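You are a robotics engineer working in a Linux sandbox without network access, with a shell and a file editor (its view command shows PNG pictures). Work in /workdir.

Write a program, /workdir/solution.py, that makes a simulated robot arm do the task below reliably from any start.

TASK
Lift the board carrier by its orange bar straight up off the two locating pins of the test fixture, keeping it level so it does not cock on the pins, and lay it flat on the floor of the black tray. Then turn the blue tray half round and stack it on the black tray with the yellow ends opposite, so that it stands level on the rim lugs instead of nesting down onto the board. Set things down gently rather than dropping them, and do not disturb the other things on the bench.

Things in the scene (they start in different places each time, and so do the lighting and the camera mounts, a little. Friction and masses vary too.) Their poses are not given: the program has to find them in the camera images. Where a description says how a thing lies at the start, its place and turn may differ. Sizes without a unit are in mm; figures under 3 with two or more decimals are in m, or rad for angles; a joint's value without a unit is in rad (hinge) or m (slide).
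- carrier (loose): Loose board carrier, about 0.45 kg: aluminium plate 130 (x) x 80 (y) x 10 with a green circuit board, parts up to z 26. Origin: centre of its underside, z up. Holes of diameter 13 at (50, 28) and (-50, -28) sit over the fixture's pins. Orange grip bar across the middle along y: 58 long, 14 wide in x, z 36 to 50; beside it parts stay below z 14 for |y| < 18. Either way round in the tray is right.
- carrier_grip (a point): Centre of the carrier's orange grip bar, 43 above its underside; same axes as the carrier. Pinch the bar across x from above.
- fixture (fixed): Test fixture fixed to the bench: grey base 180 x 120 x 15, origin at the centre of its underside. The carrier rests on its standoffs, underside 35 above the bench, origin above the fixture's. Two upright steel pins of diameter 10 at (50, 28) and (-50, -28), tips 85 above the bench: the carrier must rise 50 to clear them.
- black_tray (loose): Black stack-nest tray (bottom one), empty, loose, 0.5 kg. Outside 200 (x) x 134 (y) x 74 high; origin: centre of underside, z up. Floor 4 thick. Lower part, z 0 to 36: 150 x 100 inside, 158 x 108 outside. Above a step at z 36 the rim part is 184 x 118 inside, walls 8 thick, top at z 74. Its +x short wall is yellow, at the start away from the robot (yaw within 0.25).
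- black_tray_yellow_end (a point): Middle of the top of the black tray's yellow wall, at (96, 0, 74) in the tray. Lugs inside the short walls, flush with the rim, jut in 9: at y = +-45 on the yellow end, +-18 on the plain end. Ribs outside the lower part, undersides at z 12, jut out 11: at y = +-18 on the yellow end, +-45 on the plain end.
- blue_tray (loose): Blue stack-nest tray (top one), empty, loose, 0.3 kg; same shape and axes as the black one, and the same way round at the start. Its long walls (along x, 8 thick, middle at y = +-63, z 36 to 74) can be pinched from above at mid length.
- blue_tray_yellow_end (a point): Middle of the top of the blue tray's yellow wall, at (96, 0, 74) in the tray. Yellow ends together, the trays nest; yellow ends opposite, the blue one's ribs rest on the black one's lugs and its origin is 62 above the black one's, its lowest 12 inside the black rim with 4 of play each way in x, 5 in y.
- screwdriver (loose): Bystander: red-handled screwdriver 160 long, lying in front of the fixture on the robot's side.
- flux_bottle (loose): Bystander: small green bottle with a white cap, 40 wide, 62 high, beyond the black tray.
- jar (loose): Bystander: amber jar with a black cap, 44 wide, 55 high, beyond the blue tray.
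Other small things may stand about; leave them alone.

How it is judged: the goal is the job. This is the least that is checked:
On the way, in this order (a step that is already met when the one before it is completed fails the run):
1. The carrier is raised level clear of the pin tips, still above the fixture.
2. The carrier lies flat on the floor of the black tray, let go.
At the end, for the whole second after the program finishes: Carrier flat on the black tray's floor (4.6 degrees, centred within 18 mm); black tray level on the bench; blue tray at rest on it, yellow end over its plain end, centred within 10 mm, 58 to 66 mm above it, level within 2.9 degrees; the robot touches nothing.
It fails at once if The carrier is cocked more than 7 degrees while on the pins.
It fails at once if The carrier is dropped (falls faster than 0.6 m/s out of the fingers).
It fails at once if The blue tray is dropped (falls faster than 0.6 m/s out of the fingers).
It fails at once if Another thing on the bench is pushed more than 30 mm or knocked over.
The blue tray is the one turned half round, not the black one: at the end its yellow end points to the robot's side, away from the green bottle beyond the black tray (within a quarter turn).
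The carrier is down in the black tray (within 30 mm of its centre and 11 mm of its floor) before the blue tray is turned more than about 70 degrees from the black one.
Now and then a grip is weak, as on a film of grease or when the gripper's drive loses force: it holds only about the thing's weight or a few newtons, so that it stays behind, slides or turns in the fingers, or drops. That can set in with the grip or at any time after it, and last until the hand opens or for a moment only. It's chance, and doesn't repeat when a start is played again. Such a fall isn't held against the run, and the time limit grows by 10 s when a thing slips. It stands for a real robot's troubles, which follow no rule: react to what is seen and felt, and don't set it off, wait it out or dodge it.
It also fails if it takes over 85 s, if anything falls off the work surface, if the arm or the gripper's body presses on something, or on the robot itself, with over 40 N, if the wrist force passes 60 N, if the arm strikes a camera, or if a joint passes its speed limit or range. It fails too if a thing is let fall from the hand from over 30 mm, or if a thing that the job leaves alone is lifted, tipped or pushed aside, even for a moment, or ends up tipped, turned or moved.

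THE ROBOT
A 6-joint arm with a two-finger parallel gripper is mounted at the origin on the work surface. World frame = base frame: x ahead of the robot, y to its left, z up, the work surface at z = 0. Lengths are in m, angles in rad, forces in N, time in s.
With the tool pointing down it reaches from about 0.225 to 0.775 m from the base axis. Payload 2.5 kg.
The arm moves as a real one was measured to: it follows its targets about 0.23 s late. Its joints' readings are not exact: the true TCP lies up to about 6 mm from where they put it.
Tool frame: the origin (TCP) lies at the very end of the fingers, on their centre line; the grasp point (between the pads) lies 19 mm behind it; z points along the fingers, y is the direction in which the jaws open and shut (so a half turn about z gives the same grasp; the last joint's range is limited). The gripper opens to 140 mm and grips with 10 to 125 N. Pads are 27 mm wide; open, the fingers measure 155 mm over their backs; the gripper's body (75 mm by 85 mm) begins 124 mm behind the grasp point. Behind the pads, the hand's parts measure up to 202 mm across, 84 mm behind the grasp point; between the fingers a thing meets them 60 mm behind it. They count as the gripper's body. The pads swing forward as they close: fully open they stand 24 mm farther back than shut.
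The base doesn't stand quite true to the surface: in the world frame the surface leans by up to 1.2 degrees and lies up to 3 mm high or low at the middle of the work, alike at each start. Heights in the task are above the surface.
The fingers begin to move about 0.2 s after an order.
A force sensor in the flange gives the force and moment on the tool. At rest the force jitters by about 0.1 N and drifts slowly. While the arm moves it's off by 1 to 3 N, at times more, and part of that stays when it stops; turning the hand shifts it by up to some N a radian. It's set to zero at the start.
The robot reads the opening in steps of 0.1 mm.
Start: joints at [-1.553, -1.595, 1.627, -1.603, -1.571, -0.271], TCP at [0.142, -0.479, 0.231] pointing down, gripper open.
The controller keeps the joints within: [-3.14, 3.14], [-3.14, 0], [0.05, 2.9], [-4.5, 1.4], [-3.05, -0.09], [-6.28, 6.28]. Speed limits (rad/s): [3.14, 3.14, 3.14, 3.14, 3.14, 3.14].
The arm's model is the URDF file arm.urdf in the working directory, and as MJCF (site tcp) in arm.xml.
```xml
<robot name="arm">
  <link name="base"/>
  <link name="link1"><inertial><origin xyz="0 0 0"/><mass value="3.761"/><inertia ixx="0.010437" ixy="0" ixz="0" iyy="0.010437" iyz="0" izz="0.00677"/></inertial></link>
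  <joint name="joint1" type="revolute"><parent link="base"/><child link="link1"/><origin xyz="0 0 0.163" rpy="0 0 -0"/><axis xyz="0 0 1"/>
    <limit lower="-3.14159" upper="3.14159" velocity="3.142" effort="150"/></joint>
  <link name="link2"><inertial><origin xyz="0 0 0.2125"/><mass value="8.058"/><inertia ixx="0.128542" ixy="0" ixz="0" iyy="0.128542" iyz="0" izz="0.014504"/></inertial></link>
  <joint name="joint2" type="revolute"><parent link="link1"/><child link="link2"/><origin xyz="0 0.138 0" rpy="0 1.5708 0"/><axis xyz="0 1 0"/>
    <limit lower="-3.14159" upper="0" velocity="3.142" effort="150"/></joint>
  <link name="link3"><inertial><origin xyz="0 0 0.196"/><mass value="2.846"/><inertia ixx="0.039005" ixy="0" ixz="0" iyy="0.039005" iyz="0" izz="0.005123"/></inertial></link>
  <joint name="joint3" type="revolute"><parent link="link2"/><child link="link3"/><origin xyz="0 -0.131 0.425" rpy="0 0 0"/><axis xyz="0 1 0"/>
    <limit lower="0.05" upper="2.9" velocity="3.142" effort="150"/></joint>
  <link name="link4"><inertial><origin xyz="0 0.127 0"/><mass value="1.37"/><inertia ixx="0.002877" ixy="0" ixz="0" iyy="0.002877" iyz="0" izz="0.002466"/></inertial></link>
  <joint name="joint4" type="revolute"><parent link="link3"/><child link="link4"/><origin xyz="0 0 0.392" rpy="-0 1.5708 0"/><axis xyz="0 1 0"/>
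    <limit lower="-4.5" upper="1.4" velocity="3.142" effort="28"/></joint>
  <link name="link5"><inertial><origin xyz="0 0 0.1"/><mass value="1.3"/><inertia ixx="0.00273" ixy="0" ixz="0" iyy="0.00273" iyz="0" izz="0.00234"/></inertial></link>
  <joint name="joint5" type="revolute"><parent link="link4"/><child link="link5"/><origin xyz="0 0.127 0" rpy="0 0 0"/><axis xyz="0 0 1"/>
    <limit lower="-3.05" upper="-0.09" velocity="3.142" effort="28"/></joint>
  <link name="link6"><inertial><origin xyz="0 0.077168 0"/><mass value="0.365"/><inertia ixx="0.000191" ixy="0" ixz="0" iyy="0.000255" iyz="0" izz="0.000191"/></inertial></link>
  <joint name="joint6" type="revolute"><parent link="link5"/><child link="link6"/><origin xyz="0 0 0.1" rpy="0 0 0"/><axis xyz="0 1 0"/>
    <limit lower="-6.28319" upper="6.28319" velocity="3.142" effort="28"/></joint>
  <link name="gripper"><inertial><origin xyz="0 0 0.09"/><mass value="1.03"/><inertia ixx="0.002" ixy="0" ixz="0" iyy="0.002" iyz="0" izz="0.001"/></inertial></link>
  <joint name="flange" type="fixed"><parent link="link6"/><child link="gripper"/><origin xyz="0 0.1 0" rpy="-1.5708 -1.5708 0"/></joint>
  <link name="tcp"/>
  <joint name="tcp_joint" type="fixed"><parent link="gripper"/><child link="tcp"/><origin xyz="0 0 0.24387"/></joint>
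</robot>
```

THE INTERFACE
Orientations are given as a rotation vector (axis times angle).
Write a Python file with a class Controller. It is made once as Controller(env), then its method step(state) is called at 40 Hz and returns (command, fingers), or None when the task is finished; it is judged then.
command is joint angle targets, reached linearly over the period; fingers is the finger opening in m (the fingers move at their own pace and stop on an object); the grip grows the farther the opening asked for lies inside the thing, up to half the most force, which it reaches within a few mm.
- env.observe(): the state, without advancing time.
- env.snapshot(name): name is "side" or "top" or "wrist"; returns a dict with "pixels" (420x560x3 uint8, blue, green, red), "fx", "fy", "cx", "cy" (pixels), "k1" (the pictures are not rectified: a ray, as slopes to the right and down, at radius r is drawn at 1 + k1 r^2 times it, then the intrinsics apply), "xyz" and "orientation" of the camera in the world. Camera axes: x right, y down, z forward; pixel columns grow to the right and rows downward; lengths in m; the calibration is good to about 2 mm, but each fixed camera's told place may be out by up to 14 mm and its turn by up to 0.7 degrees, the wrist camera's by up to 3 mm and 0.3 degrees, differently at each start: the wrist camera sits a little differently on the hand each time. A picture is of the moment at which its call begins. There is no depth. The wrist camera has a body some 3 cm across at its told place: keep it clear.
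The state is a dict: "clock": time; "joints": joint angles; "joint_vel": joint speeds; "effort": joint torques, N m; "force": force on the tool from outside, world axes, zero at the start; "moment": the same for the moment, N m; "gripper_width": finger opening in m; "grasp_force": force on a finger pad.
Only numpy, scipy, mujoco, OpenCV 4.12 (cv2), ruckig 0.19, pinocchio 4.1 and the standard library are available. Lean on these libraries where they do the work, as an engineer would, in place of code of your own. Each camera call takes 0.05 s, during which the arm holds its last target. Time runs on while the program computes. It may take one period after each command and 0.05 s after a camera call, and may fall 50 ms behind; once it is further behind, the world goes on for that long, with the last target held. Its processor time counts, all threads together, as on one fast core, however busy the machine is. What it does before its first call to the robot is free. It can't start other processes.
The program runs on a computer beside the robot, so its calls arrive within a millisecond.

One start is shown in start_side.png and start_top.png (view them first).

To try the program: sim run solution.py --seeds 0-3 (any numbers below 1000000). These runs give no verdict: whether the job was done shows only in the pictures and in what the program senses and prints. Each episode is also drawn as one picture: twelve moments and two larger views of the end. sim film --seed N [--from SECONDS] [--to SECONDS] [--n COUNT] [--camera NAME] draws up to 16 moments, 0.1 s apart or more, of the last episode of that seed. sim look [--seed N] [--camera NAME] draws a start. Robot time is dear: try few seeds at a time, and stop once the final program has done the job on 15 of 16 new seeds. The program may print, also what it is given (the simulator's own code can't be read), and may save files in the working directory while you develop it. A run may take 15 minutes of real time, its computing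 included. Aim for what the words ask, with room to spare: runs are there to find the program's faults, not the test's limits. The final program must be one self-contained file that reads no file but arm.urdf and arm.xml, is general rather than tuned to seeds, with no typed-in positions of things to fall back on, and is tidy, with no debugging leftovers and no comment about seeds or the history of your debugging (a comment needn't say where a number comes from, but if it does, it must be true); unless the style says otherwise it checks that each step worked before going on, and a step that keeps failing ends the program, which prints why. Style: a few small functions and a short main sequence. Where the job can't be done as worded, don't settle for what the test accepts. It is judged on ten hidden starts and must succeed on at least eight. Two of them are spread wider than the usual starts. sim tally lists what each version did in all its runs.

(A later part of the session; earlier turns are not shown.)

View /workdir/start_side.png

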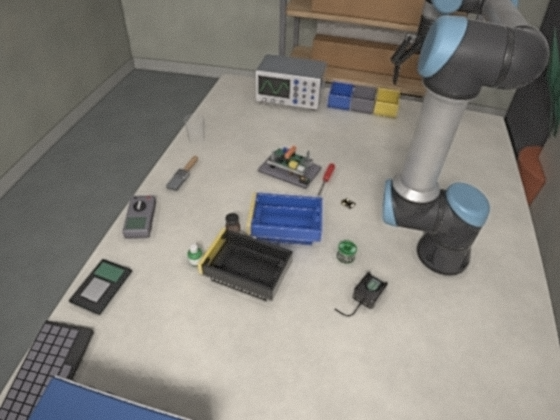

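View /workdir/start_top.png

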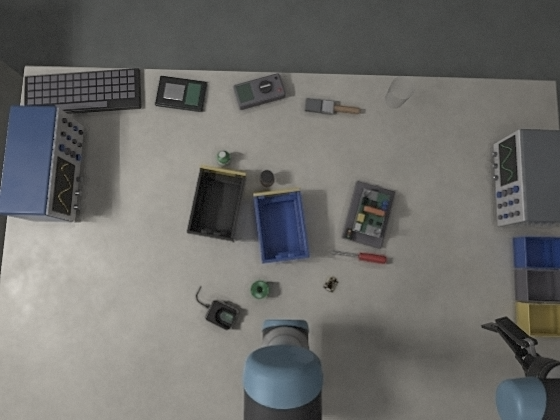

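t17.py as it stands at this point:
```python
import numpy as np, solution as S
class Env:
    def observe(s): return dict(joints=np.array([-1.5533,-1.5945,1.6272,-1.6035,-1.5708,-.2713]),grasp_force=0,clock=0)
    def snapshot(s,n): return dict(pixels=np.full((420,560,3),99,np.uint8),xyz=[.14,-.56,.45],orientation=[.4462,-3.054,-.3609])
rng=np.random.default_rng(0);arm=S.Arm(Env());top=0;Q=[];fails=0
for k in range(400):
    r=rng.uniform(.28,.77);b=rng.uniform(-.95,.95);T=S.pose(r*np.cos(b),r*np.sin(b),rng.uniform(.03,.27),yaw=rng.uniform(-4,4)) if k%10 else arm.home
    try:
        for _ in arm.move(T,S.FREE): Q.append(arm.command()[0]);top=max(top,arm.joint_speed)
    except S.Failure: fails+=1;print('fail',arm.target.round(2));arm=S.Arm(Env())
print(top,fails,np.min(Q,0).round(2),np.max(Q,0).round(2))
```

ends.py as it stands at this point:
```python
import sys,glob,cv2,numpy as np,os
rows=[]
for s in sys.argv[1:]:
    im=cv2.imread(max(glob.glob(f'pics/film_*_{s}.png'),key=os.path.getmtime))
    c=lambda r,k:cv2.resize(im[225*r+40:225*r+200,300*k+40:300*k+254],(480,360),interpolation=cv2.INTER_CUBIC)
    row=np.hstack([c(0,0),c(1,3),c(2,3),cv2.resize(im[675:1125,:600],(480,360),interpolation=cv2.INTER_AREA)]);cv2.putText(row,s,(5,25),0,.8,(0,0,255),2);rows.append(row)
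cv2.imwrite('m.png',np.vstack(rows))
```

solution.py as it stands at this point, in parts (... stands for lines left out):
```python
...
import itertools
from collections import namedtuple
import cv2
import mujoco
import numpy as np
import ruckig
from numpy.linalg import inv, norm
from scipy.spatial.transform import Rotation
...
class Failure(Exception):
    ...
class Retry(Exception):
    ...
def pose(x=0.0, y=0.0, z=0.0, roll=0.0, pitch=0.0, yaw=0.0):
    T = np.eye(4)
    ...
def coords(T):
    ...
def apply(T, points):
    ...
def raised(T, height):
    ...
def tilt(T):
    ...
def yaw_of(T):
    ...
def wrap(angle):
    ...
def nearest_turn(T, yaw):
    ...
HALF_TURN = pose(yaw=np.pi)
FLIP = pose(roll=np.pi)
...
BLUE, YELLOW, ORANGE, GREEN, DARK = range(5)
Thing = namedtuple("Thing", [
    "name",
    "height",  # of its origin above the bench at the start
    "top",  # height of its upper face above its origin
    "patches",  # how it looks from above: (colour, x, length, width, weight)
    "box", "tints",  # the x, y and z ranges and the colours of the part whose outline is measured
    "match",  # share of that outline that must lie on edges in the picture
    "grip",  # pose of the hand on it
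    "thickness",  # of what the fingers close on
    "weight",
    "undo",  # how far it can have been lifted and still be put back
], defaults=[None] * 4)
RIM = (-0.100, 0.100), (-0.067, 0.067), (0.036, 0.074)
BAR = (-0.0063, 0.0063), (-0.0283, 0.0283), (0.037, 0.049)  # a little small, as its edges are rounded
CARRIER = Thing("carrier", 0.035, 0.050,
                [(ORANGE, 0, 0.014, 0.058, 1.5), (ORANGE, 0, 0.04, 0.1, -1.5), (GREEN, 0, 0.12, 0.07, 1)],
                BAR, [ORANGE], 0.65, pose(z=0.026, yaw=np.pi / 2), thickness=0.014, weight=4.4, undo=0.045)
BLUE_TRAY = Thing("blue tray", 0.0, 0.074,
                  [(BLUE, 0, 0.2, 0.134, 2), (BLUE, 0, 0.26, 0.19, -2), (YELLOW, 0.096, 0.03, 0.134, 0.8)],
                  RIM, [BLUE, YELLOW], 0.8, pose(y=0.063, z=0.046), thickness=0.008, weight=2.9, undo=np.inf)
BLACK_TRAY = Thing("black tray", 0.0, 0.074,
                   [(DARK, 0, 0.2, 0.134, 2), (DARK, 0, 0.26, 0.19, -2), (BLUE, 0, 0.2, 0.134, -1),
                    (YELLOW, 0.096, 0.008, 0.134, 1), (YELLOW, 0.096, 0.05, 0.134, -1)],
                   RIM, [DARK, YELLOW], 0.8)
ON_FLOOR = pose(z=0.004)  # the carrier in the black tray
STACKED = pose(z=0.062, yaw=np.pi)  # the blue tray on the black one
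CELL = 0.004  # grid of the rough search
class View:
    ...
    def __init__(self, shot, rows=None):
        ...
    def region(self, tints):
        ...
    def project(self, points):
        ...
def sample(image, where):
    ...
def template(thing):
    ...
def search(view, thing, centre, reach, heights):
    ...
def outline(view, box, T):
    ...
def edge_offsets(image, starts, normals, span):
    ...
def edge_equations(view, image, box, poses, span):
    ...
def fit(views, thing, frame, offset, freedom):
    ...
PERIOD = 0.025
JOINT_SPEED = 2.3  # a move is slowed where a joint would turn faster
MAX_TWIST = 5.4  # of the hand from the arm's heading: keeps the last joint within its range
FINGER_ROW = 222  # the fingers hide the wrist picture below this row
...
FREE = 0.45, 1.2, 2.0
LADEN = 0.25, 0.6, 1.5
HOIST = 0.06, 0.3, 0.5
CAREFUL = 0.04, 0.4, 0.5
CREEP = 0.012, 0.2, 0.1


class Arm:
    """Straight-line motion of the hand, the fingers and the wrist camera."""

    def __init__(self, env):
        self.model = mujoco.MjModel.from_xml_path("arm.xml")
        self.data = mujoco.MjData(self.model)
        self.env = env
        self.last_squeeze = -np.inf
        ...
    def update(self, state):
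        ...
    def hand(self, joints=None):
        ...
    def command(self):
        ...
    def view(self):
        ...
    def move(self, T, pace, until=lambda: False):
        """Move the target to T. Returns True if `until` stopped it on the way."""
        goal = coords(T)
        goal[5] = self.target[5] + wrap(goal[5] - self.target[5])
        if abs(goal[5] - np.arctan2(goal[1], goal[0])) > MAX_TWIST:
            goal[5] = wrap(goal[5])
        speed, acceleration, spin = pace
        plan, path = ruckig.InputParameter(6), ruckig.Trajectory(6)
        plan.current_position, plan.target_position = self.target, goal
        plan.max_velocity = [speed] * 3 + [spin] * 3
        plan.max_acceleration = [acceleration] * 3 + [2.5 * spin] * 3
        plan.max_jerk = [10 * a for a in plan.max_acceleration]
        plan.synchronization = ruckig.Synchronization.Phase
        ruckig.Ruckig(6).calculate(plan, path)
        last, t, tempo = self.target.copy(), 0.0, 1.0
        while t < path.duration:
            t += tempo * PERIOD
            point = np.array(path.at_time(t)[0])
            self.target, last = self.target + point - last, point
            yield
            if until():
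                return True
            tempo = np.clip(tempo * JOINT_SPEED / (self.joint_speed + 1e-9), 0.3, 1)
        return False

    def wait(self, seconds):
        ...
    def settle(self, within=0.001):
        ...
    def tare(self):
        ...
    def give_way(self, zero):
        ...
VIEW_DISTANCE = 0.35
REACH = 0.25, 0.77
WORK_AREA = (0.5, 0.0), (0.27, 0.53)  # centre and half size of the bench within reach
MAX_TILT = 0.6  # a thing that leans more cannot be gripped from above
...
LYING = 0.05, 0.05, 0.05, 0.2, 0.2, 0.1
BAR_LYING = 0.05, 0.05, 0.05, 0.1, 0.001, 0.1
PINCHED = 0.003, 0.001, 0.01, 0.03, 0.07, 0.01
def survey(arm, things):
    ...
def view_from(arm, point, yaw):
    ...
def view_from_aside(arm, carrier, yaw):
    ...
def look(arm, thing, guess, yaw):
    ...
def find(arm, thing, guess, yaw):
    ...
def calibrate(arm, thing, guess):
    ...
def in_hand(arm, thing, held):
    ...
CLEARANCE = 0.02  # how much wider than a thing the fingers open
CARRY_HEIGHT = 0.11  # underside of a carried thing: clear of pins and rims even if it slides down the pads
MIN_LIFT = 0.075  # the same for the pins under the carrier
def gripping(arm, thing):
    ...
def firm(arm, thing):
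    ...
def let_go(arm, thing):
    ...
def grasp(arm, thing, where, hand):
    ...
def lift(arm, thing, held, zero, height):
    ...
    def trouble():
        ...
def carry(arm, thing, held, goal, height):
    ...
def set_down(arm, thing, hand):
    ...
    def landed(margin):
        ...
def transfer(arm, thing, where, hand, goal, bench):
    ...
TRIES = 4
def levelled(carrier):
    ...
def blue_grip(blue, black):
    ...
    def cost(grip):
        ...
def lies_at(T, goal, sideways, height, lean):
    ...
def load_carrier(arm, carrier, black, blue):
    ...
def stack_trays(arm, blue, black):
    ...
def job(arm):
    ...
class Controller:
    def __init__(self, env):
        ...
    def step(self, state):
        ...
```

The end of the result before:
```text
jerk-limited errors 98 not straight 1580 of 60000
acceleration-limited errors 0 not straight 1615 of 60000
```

```bash
cd /workdir; python3 - <<'E'
s=open('solution.py').read()
a=s.index('        speed, acceleration, spin = pace\n'); b=s.index('            yield\n            if until():')
s=s[:a]+'''        way = goal - self.target
        profile, t, done, tempo = timing(way, pace), 0.0, 0.0, 1.0
        while t < profile.duration:
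            t += tempo * PERIOD
            share = profile.at_time(t)[0][0]
            self.target, done = self.target + (share - done) * way, share
'''+s[b:]
s=s.replace('''class Arm:
''','''def timing(way, pace):
    """The share of a straight move (x, y, z, roll, pitch, yaw) that is done over time, from 0 to 1."""
    speed, acceleration, spin = pace
    distance, angle = norm(way[:3]) + 1e-6, norm(way[3:]) + 1e-6
    plan, profile = ruckig.InputParameter(1), ruckig.Trajectory(1)
    plan.current_position, plan.target_position = [0.0], [1.0]
    plan.max_velocity = [min(speed / distance, spin / angle)]
    plan.max_acceleration = [min(acceleration / distance, 2.5 * spin / angle)]
    ruckig.Ruckig(1).calculate(plan, profile)
    return profile


class Arm:
''')
open('solution.py','w').write(s)
E
sed -n '/    def move/,/return False/p' solution.py; python3 t17.py; python3 - <<'E'
import sys; sys.path.insert(0,'/workdir')
import numpy as np, solution as S
rng=np.random.default_rng(1);bad=0
for k in range(200000):
    d=rng.integers(-200,201,6)*[.004,.004,.001,.001,.001,np.radians(1.5)]*(rng.random(6)<.4) if k%2 else rng.normal(0,1,6)*10.**rng.integers(-18,1,6)
    p=[S.FREE,S.LADEN,S.HOIST,S.CAREFUL,S.CREEP][k%5]
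    if k%7==0: d=np.array([p[0]**2/p[1]+rng.integers(-1,1)*1e-6+rng.integers(-3,4)*1e-17,0,0,0,0,0])
    try:
        t=S.timing(d,p);assert t.duration>0 and abs(t.at_time(t.duration+.02)[0][0]-1)<1e-7
    except Exception as e: bad+=1
print('timing errors',bad)
E
sim run solution.py --seeds 210 | grep -v drawn; sim run solution.py --seeds 300-303 | grep -v drawn; python3 ends.py 210 300 301 302 303
```

View /workdir/m.png

```text
    def move(self, T, pace, until=lambda: False):
        """Move the target to T. Returns True if `until` stopped it on the way."""
        goal = coords(T)
        goal[5] = self.target[5] + wrap(goal[5] - self.target[5])
        if abs(goal[5] - np.arctan2(goal[1], goal[0])) > MAX_TWIST:
            goal[5] = wrap(goal[5])
        way = goal - self.target
        profile, t, done, tempo = timing(way, pace), 0.0, 0.0, 1.0
        while t < profile.duration:
            t += tempo * PERIOD
            share = profile.at_time(t)[0][0]
            self.target, done = self.target + (share - done) * way, share
            yield
            if until():
                return True
            tempo = np.clip(tempo * JOINT_SPEED / (self.joint_speed + 1e-9), 0.3, 1)
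        return False
2.5127309469463377 0 [-1.55 -2.45  0.6  -2.14 -1.57 -5.46] [ 0.74 -0.87  2.46 -1.28 -1.57  5.12]
timing errors 0
seed 210: ran (43.39 s, 1.37 s of it while the program computed)
  peaks (forces smoothed over 0.04 s; joint_speed as a share of its limit): {'wrist_N': 13.23, 'joint_speed': 0.72}
  printed:
    Done: the carrier lies in the black tray and the blue tray stands on it
1 run
seed 300: ran (43.78 s, 1.16 s of it while the program computed)
  peaks (forces smoothed over 0.04 s; joint_speed as a share of its limit): {'wrist_N': 10.79, 'joint_speed': 0.73}
  printed:
    Done: the carrier lies in the black tray and the blue tray stands on it
seed 301: ran (44.78 s, 1.15 s of it while the program computed)
  peaks (forces smoothed over 0.04 s; joint_speed as a share of its limit): {'wrist_N': 9.61, 'joint_speed': 0.73}
  printed:
    Done: the carrier lies in the black tray and the blue tray stands on it
seed 302: ran (43.28 s, 1.13 s of it while the program computed)
  peaks (forces smoothed over 0.04 s; joint_speed as a share of its limit): {'wrist_N': 12.94, 'joint_speed': 0.73}
  printed:
    Done: the carrier lies in the black tray and the blue tray stands on it
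seed 303: ran (44.26 s, 1.13 s of it while the program computed)
  peaks (forces smoothed over 0.04 s; joint_speed as a share of its limit): {'wrist_N': 9.16, 'joint_speed': 0.69}
  printed:
    Done: the carrier lies in the black tray and the blue tray stands on it
4 run
```

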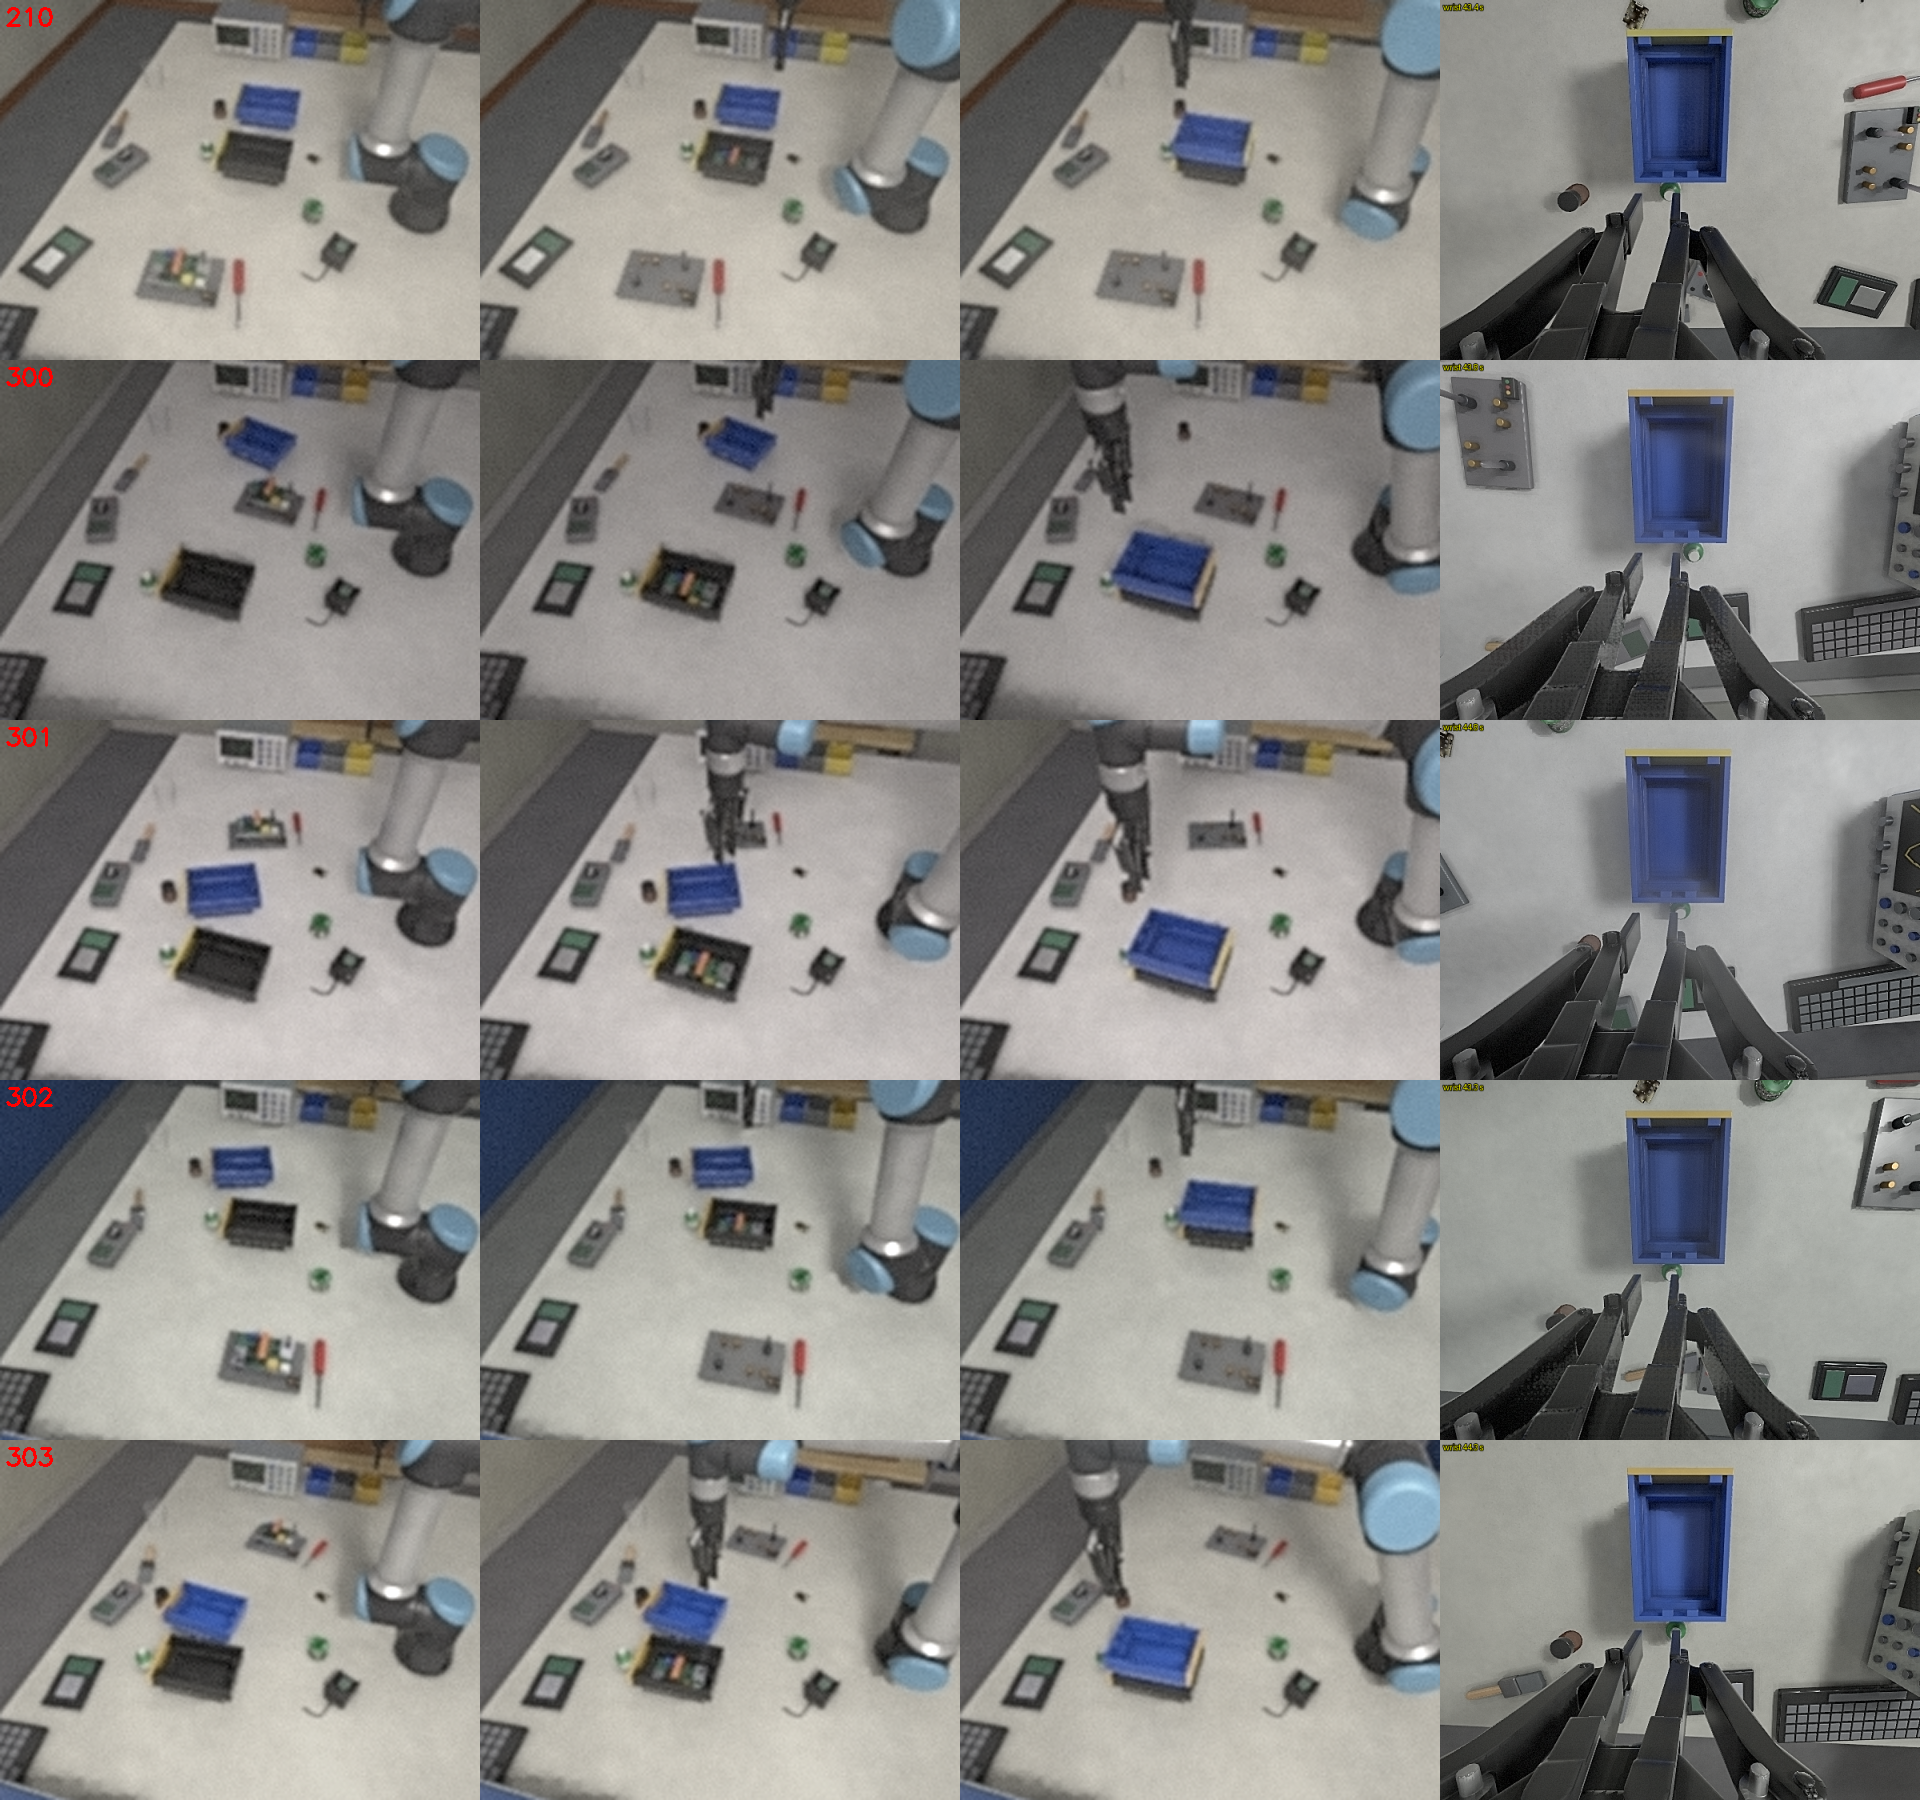

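```bash
cd /workdir; sim run solution.py --seeds 304-309 | grep -v drawn; python3 ends.py 304 305 306 307 308 309
```

View /workdir/m.png

```text
seed 304: ran (44.76 s, 1.16 s of it while the program computed)
  peaks (forces smoothed over 0.04 s; joint_speed as a share of its limit): {'wrist_N': 13.76, 'joint_speed': 0.73}
  printed:
    Done: the carrier lies in the black tray and the blue tray stands on it
seed 305: ran (43.75 s, 1.23 s of it while the program computed)
  peaks (forces smoothed over 0.04 s; joint_speed as a share of its limit): {'wrist_N': 10.44, 'joint_speed': 0.66}
  printed:
    Done: the carrier lies in the black tray and the blue tray stands on it
seed 306: ran (42.64 s, 1.17 s of it while the program computed)
  peaks (forces smoothed over 0.04 s; joint_speed as a share of its limit): {'wrist_N': 8.55, 'joint_speed': 0.65}
  printed:
    Done: the carrier lies in the black tray and the blue tray stands on it
seed 307: ran (45.2 s, 1.25 s of it while the program computed)
  peaks (forces smoothed over 0.04 s; joint_speed as a share of its limit): {'wrist_N': 11.67, 'joint_speed': 0.65}
  printed:
    Done: the carrier lies in the black tray and the blue tray stands on it
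seed 308: ran (43.02 s, 1.19 s of it while the program computed)
  peaks (forces smoothed over 0.04 s; joint_speed as a share of its limit): {'wrist_N': 10.79, 'joint_speed': 0.68}
  printed:
    Done: the carrier lies in the black tray and the blue tray stands on it
seed 309: ran (44.58 s, 1.25 s of it while the program computed)
  peaks (forces smoothed over 0.04 s; joint_speed as a share of its limit): {'wrist_N': 9.51, 'joint_speed': 0.67}
  printed:
    Done: the carrier lies in the black tray and the blue tray stands on it
6 run
```

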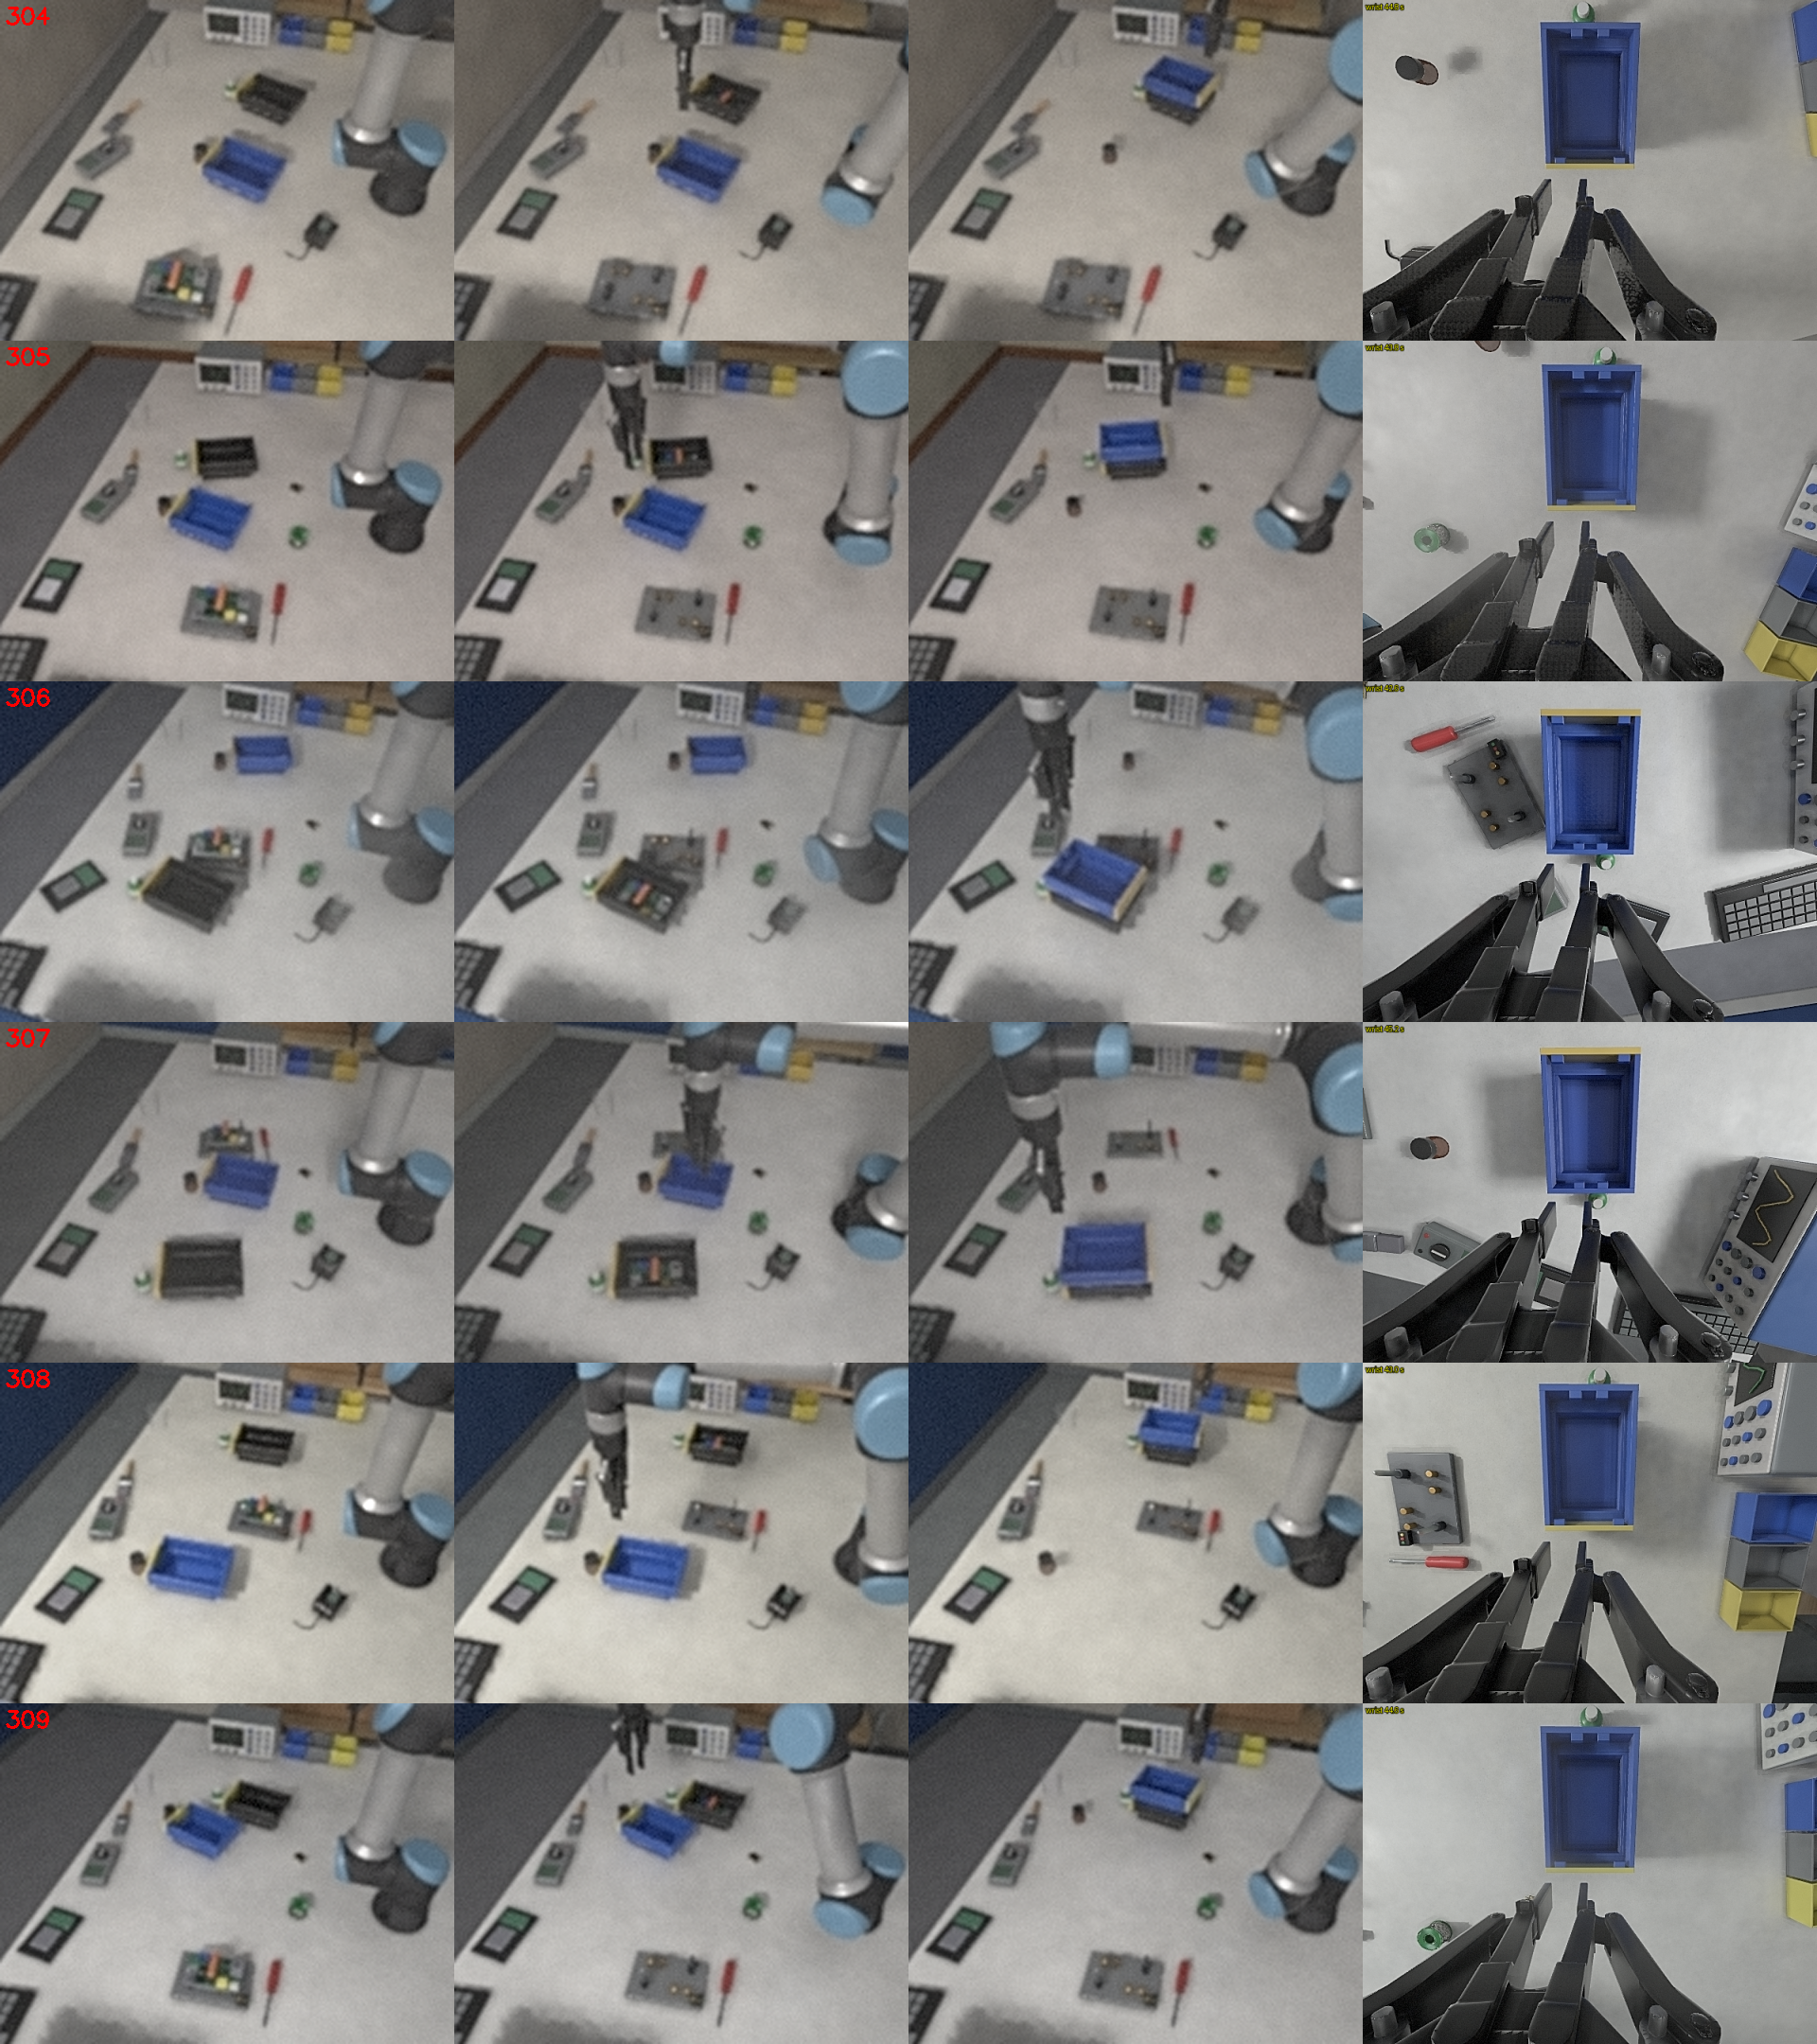

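```bash
cd /workdir; sim run solution.py --seeds 310-315 | grep -v drawn; python3 ends.py 310 311 312 313 314 315; sim tally solution.py | tail -3; grep -n -i -e seed -e global -e pickle -e 'print(' solution.py; awk 'length>120{print "long line "FNR}' solution.py; wc -l solution.py
```

View /workdir/m.png

```text
seed 310: ran (42.63 s, 1.18 s of it while the program computed)
  peaks (forces smoothed over 0.04 s; joint_speed as a share of its limit): {'wrist_N': 10.95, 'joint_speed': 0.68}
  printed:
    Done: the carrier lies in the black tray and the blue tray stands on it
seed 311: ran (42.99 s, 1.04 s of it while the program computed)
  peaks (forces smoothed over 0.04 s; joint_speed as a share of its limit): {'wrist_N': 9.91, 'joint_speed': 0.73}
  printed:
    Done: the carrier lies in the black tray and the blue tray stands on it
seed 312: ran (44.26 s, 1.16 s of it while the program computed)
  peaks (forces smoothed over 0.04 s; joint_speed as a share of its limit): {'wrist_N': 8.68, 'joint_speed': 0.73}
  printed:
    Done: the carrier lies in the black tray and the blue tray stands on it
seed 313: ran (43.73 s, 1.27 s of it while the program computed)
  peaks (forces smoothed over 0.04 s; joint_speed as a share of its limit): {'wrist_N': 12.95, 'joint_speed': 0.67}
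  printed:
    Done: the carrier lies in the black tray and the blue tray stands on it
seed 314: ran (43.77 s, 1.19 s of it while the program computed)
  peaks (forces smoothed over 0.04 s; joint_speed as a share of its limit): {'wrist_N': 5.4, 'joint_speed': 0.72}
  printed:
    Done: the carrier lies in the black tray and the blue tray stands on it
seed 315: ran (43.01 s, 1.21 s of it while the program computed)
  peaks (forces smoothed over 0.04 s; joint_speed as a share of its limit): {'wrist_N': 12.39, 'joint_speed': 0.72}
  printed:
    Done: the carrier lies in the black tray and the blue tray stands on it
6 run
version 16, dev.py: 1 runs, on seeds 1; peak wrist force 19 N, highest fall 0 mm, largest shift of a thing to be left alone 0 mm
version 17, solution.py: 12 runs, on seeds 200-211; peak wrist force 14 N, highest fall 0 mm, largest shift of a thing to be left alone 0 mm
version 18, solution.py as it stands: 17 runs, on seeds 210,300-315; peak wrist force 14 N, highest fall 0 mm, largest shift of a thing to be left alone 0 mm
555:        print(f"{thing.name}: {why}")
617:    print("Done: the carrier lies in the black tray and the blue tray stands on it")
633:            print(f"Stopped: {why}")
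634 solution.py
```

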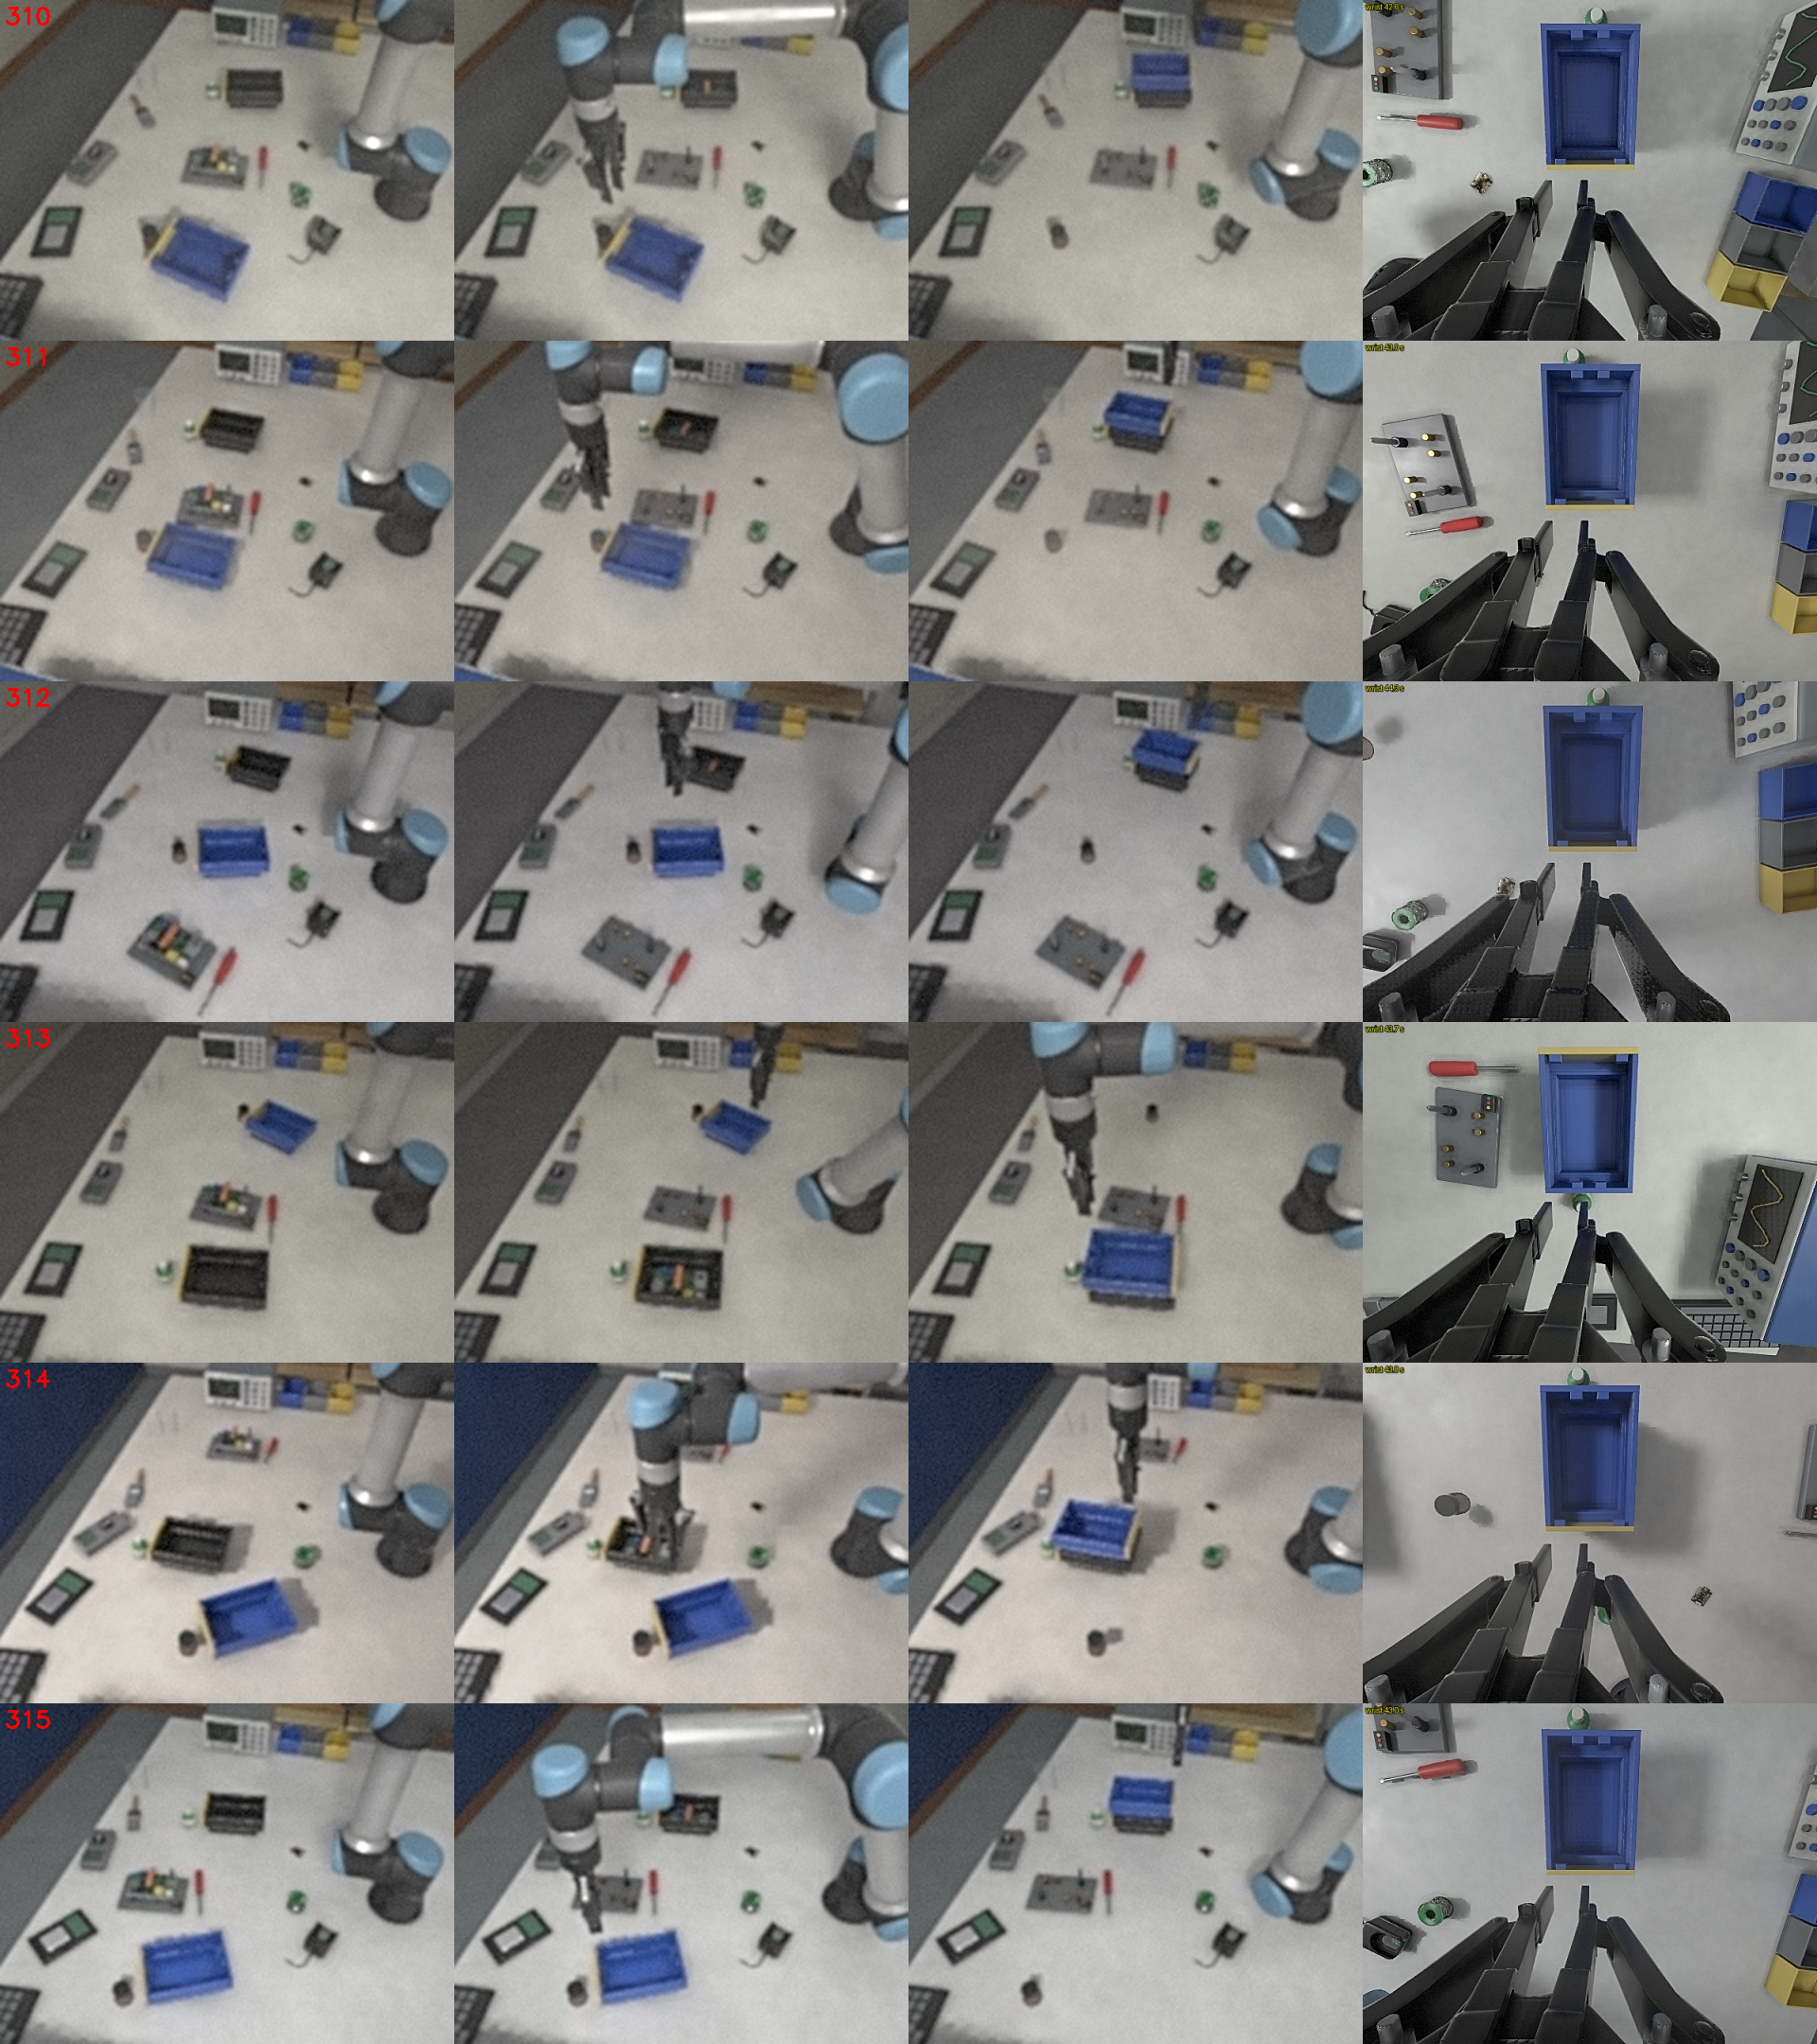

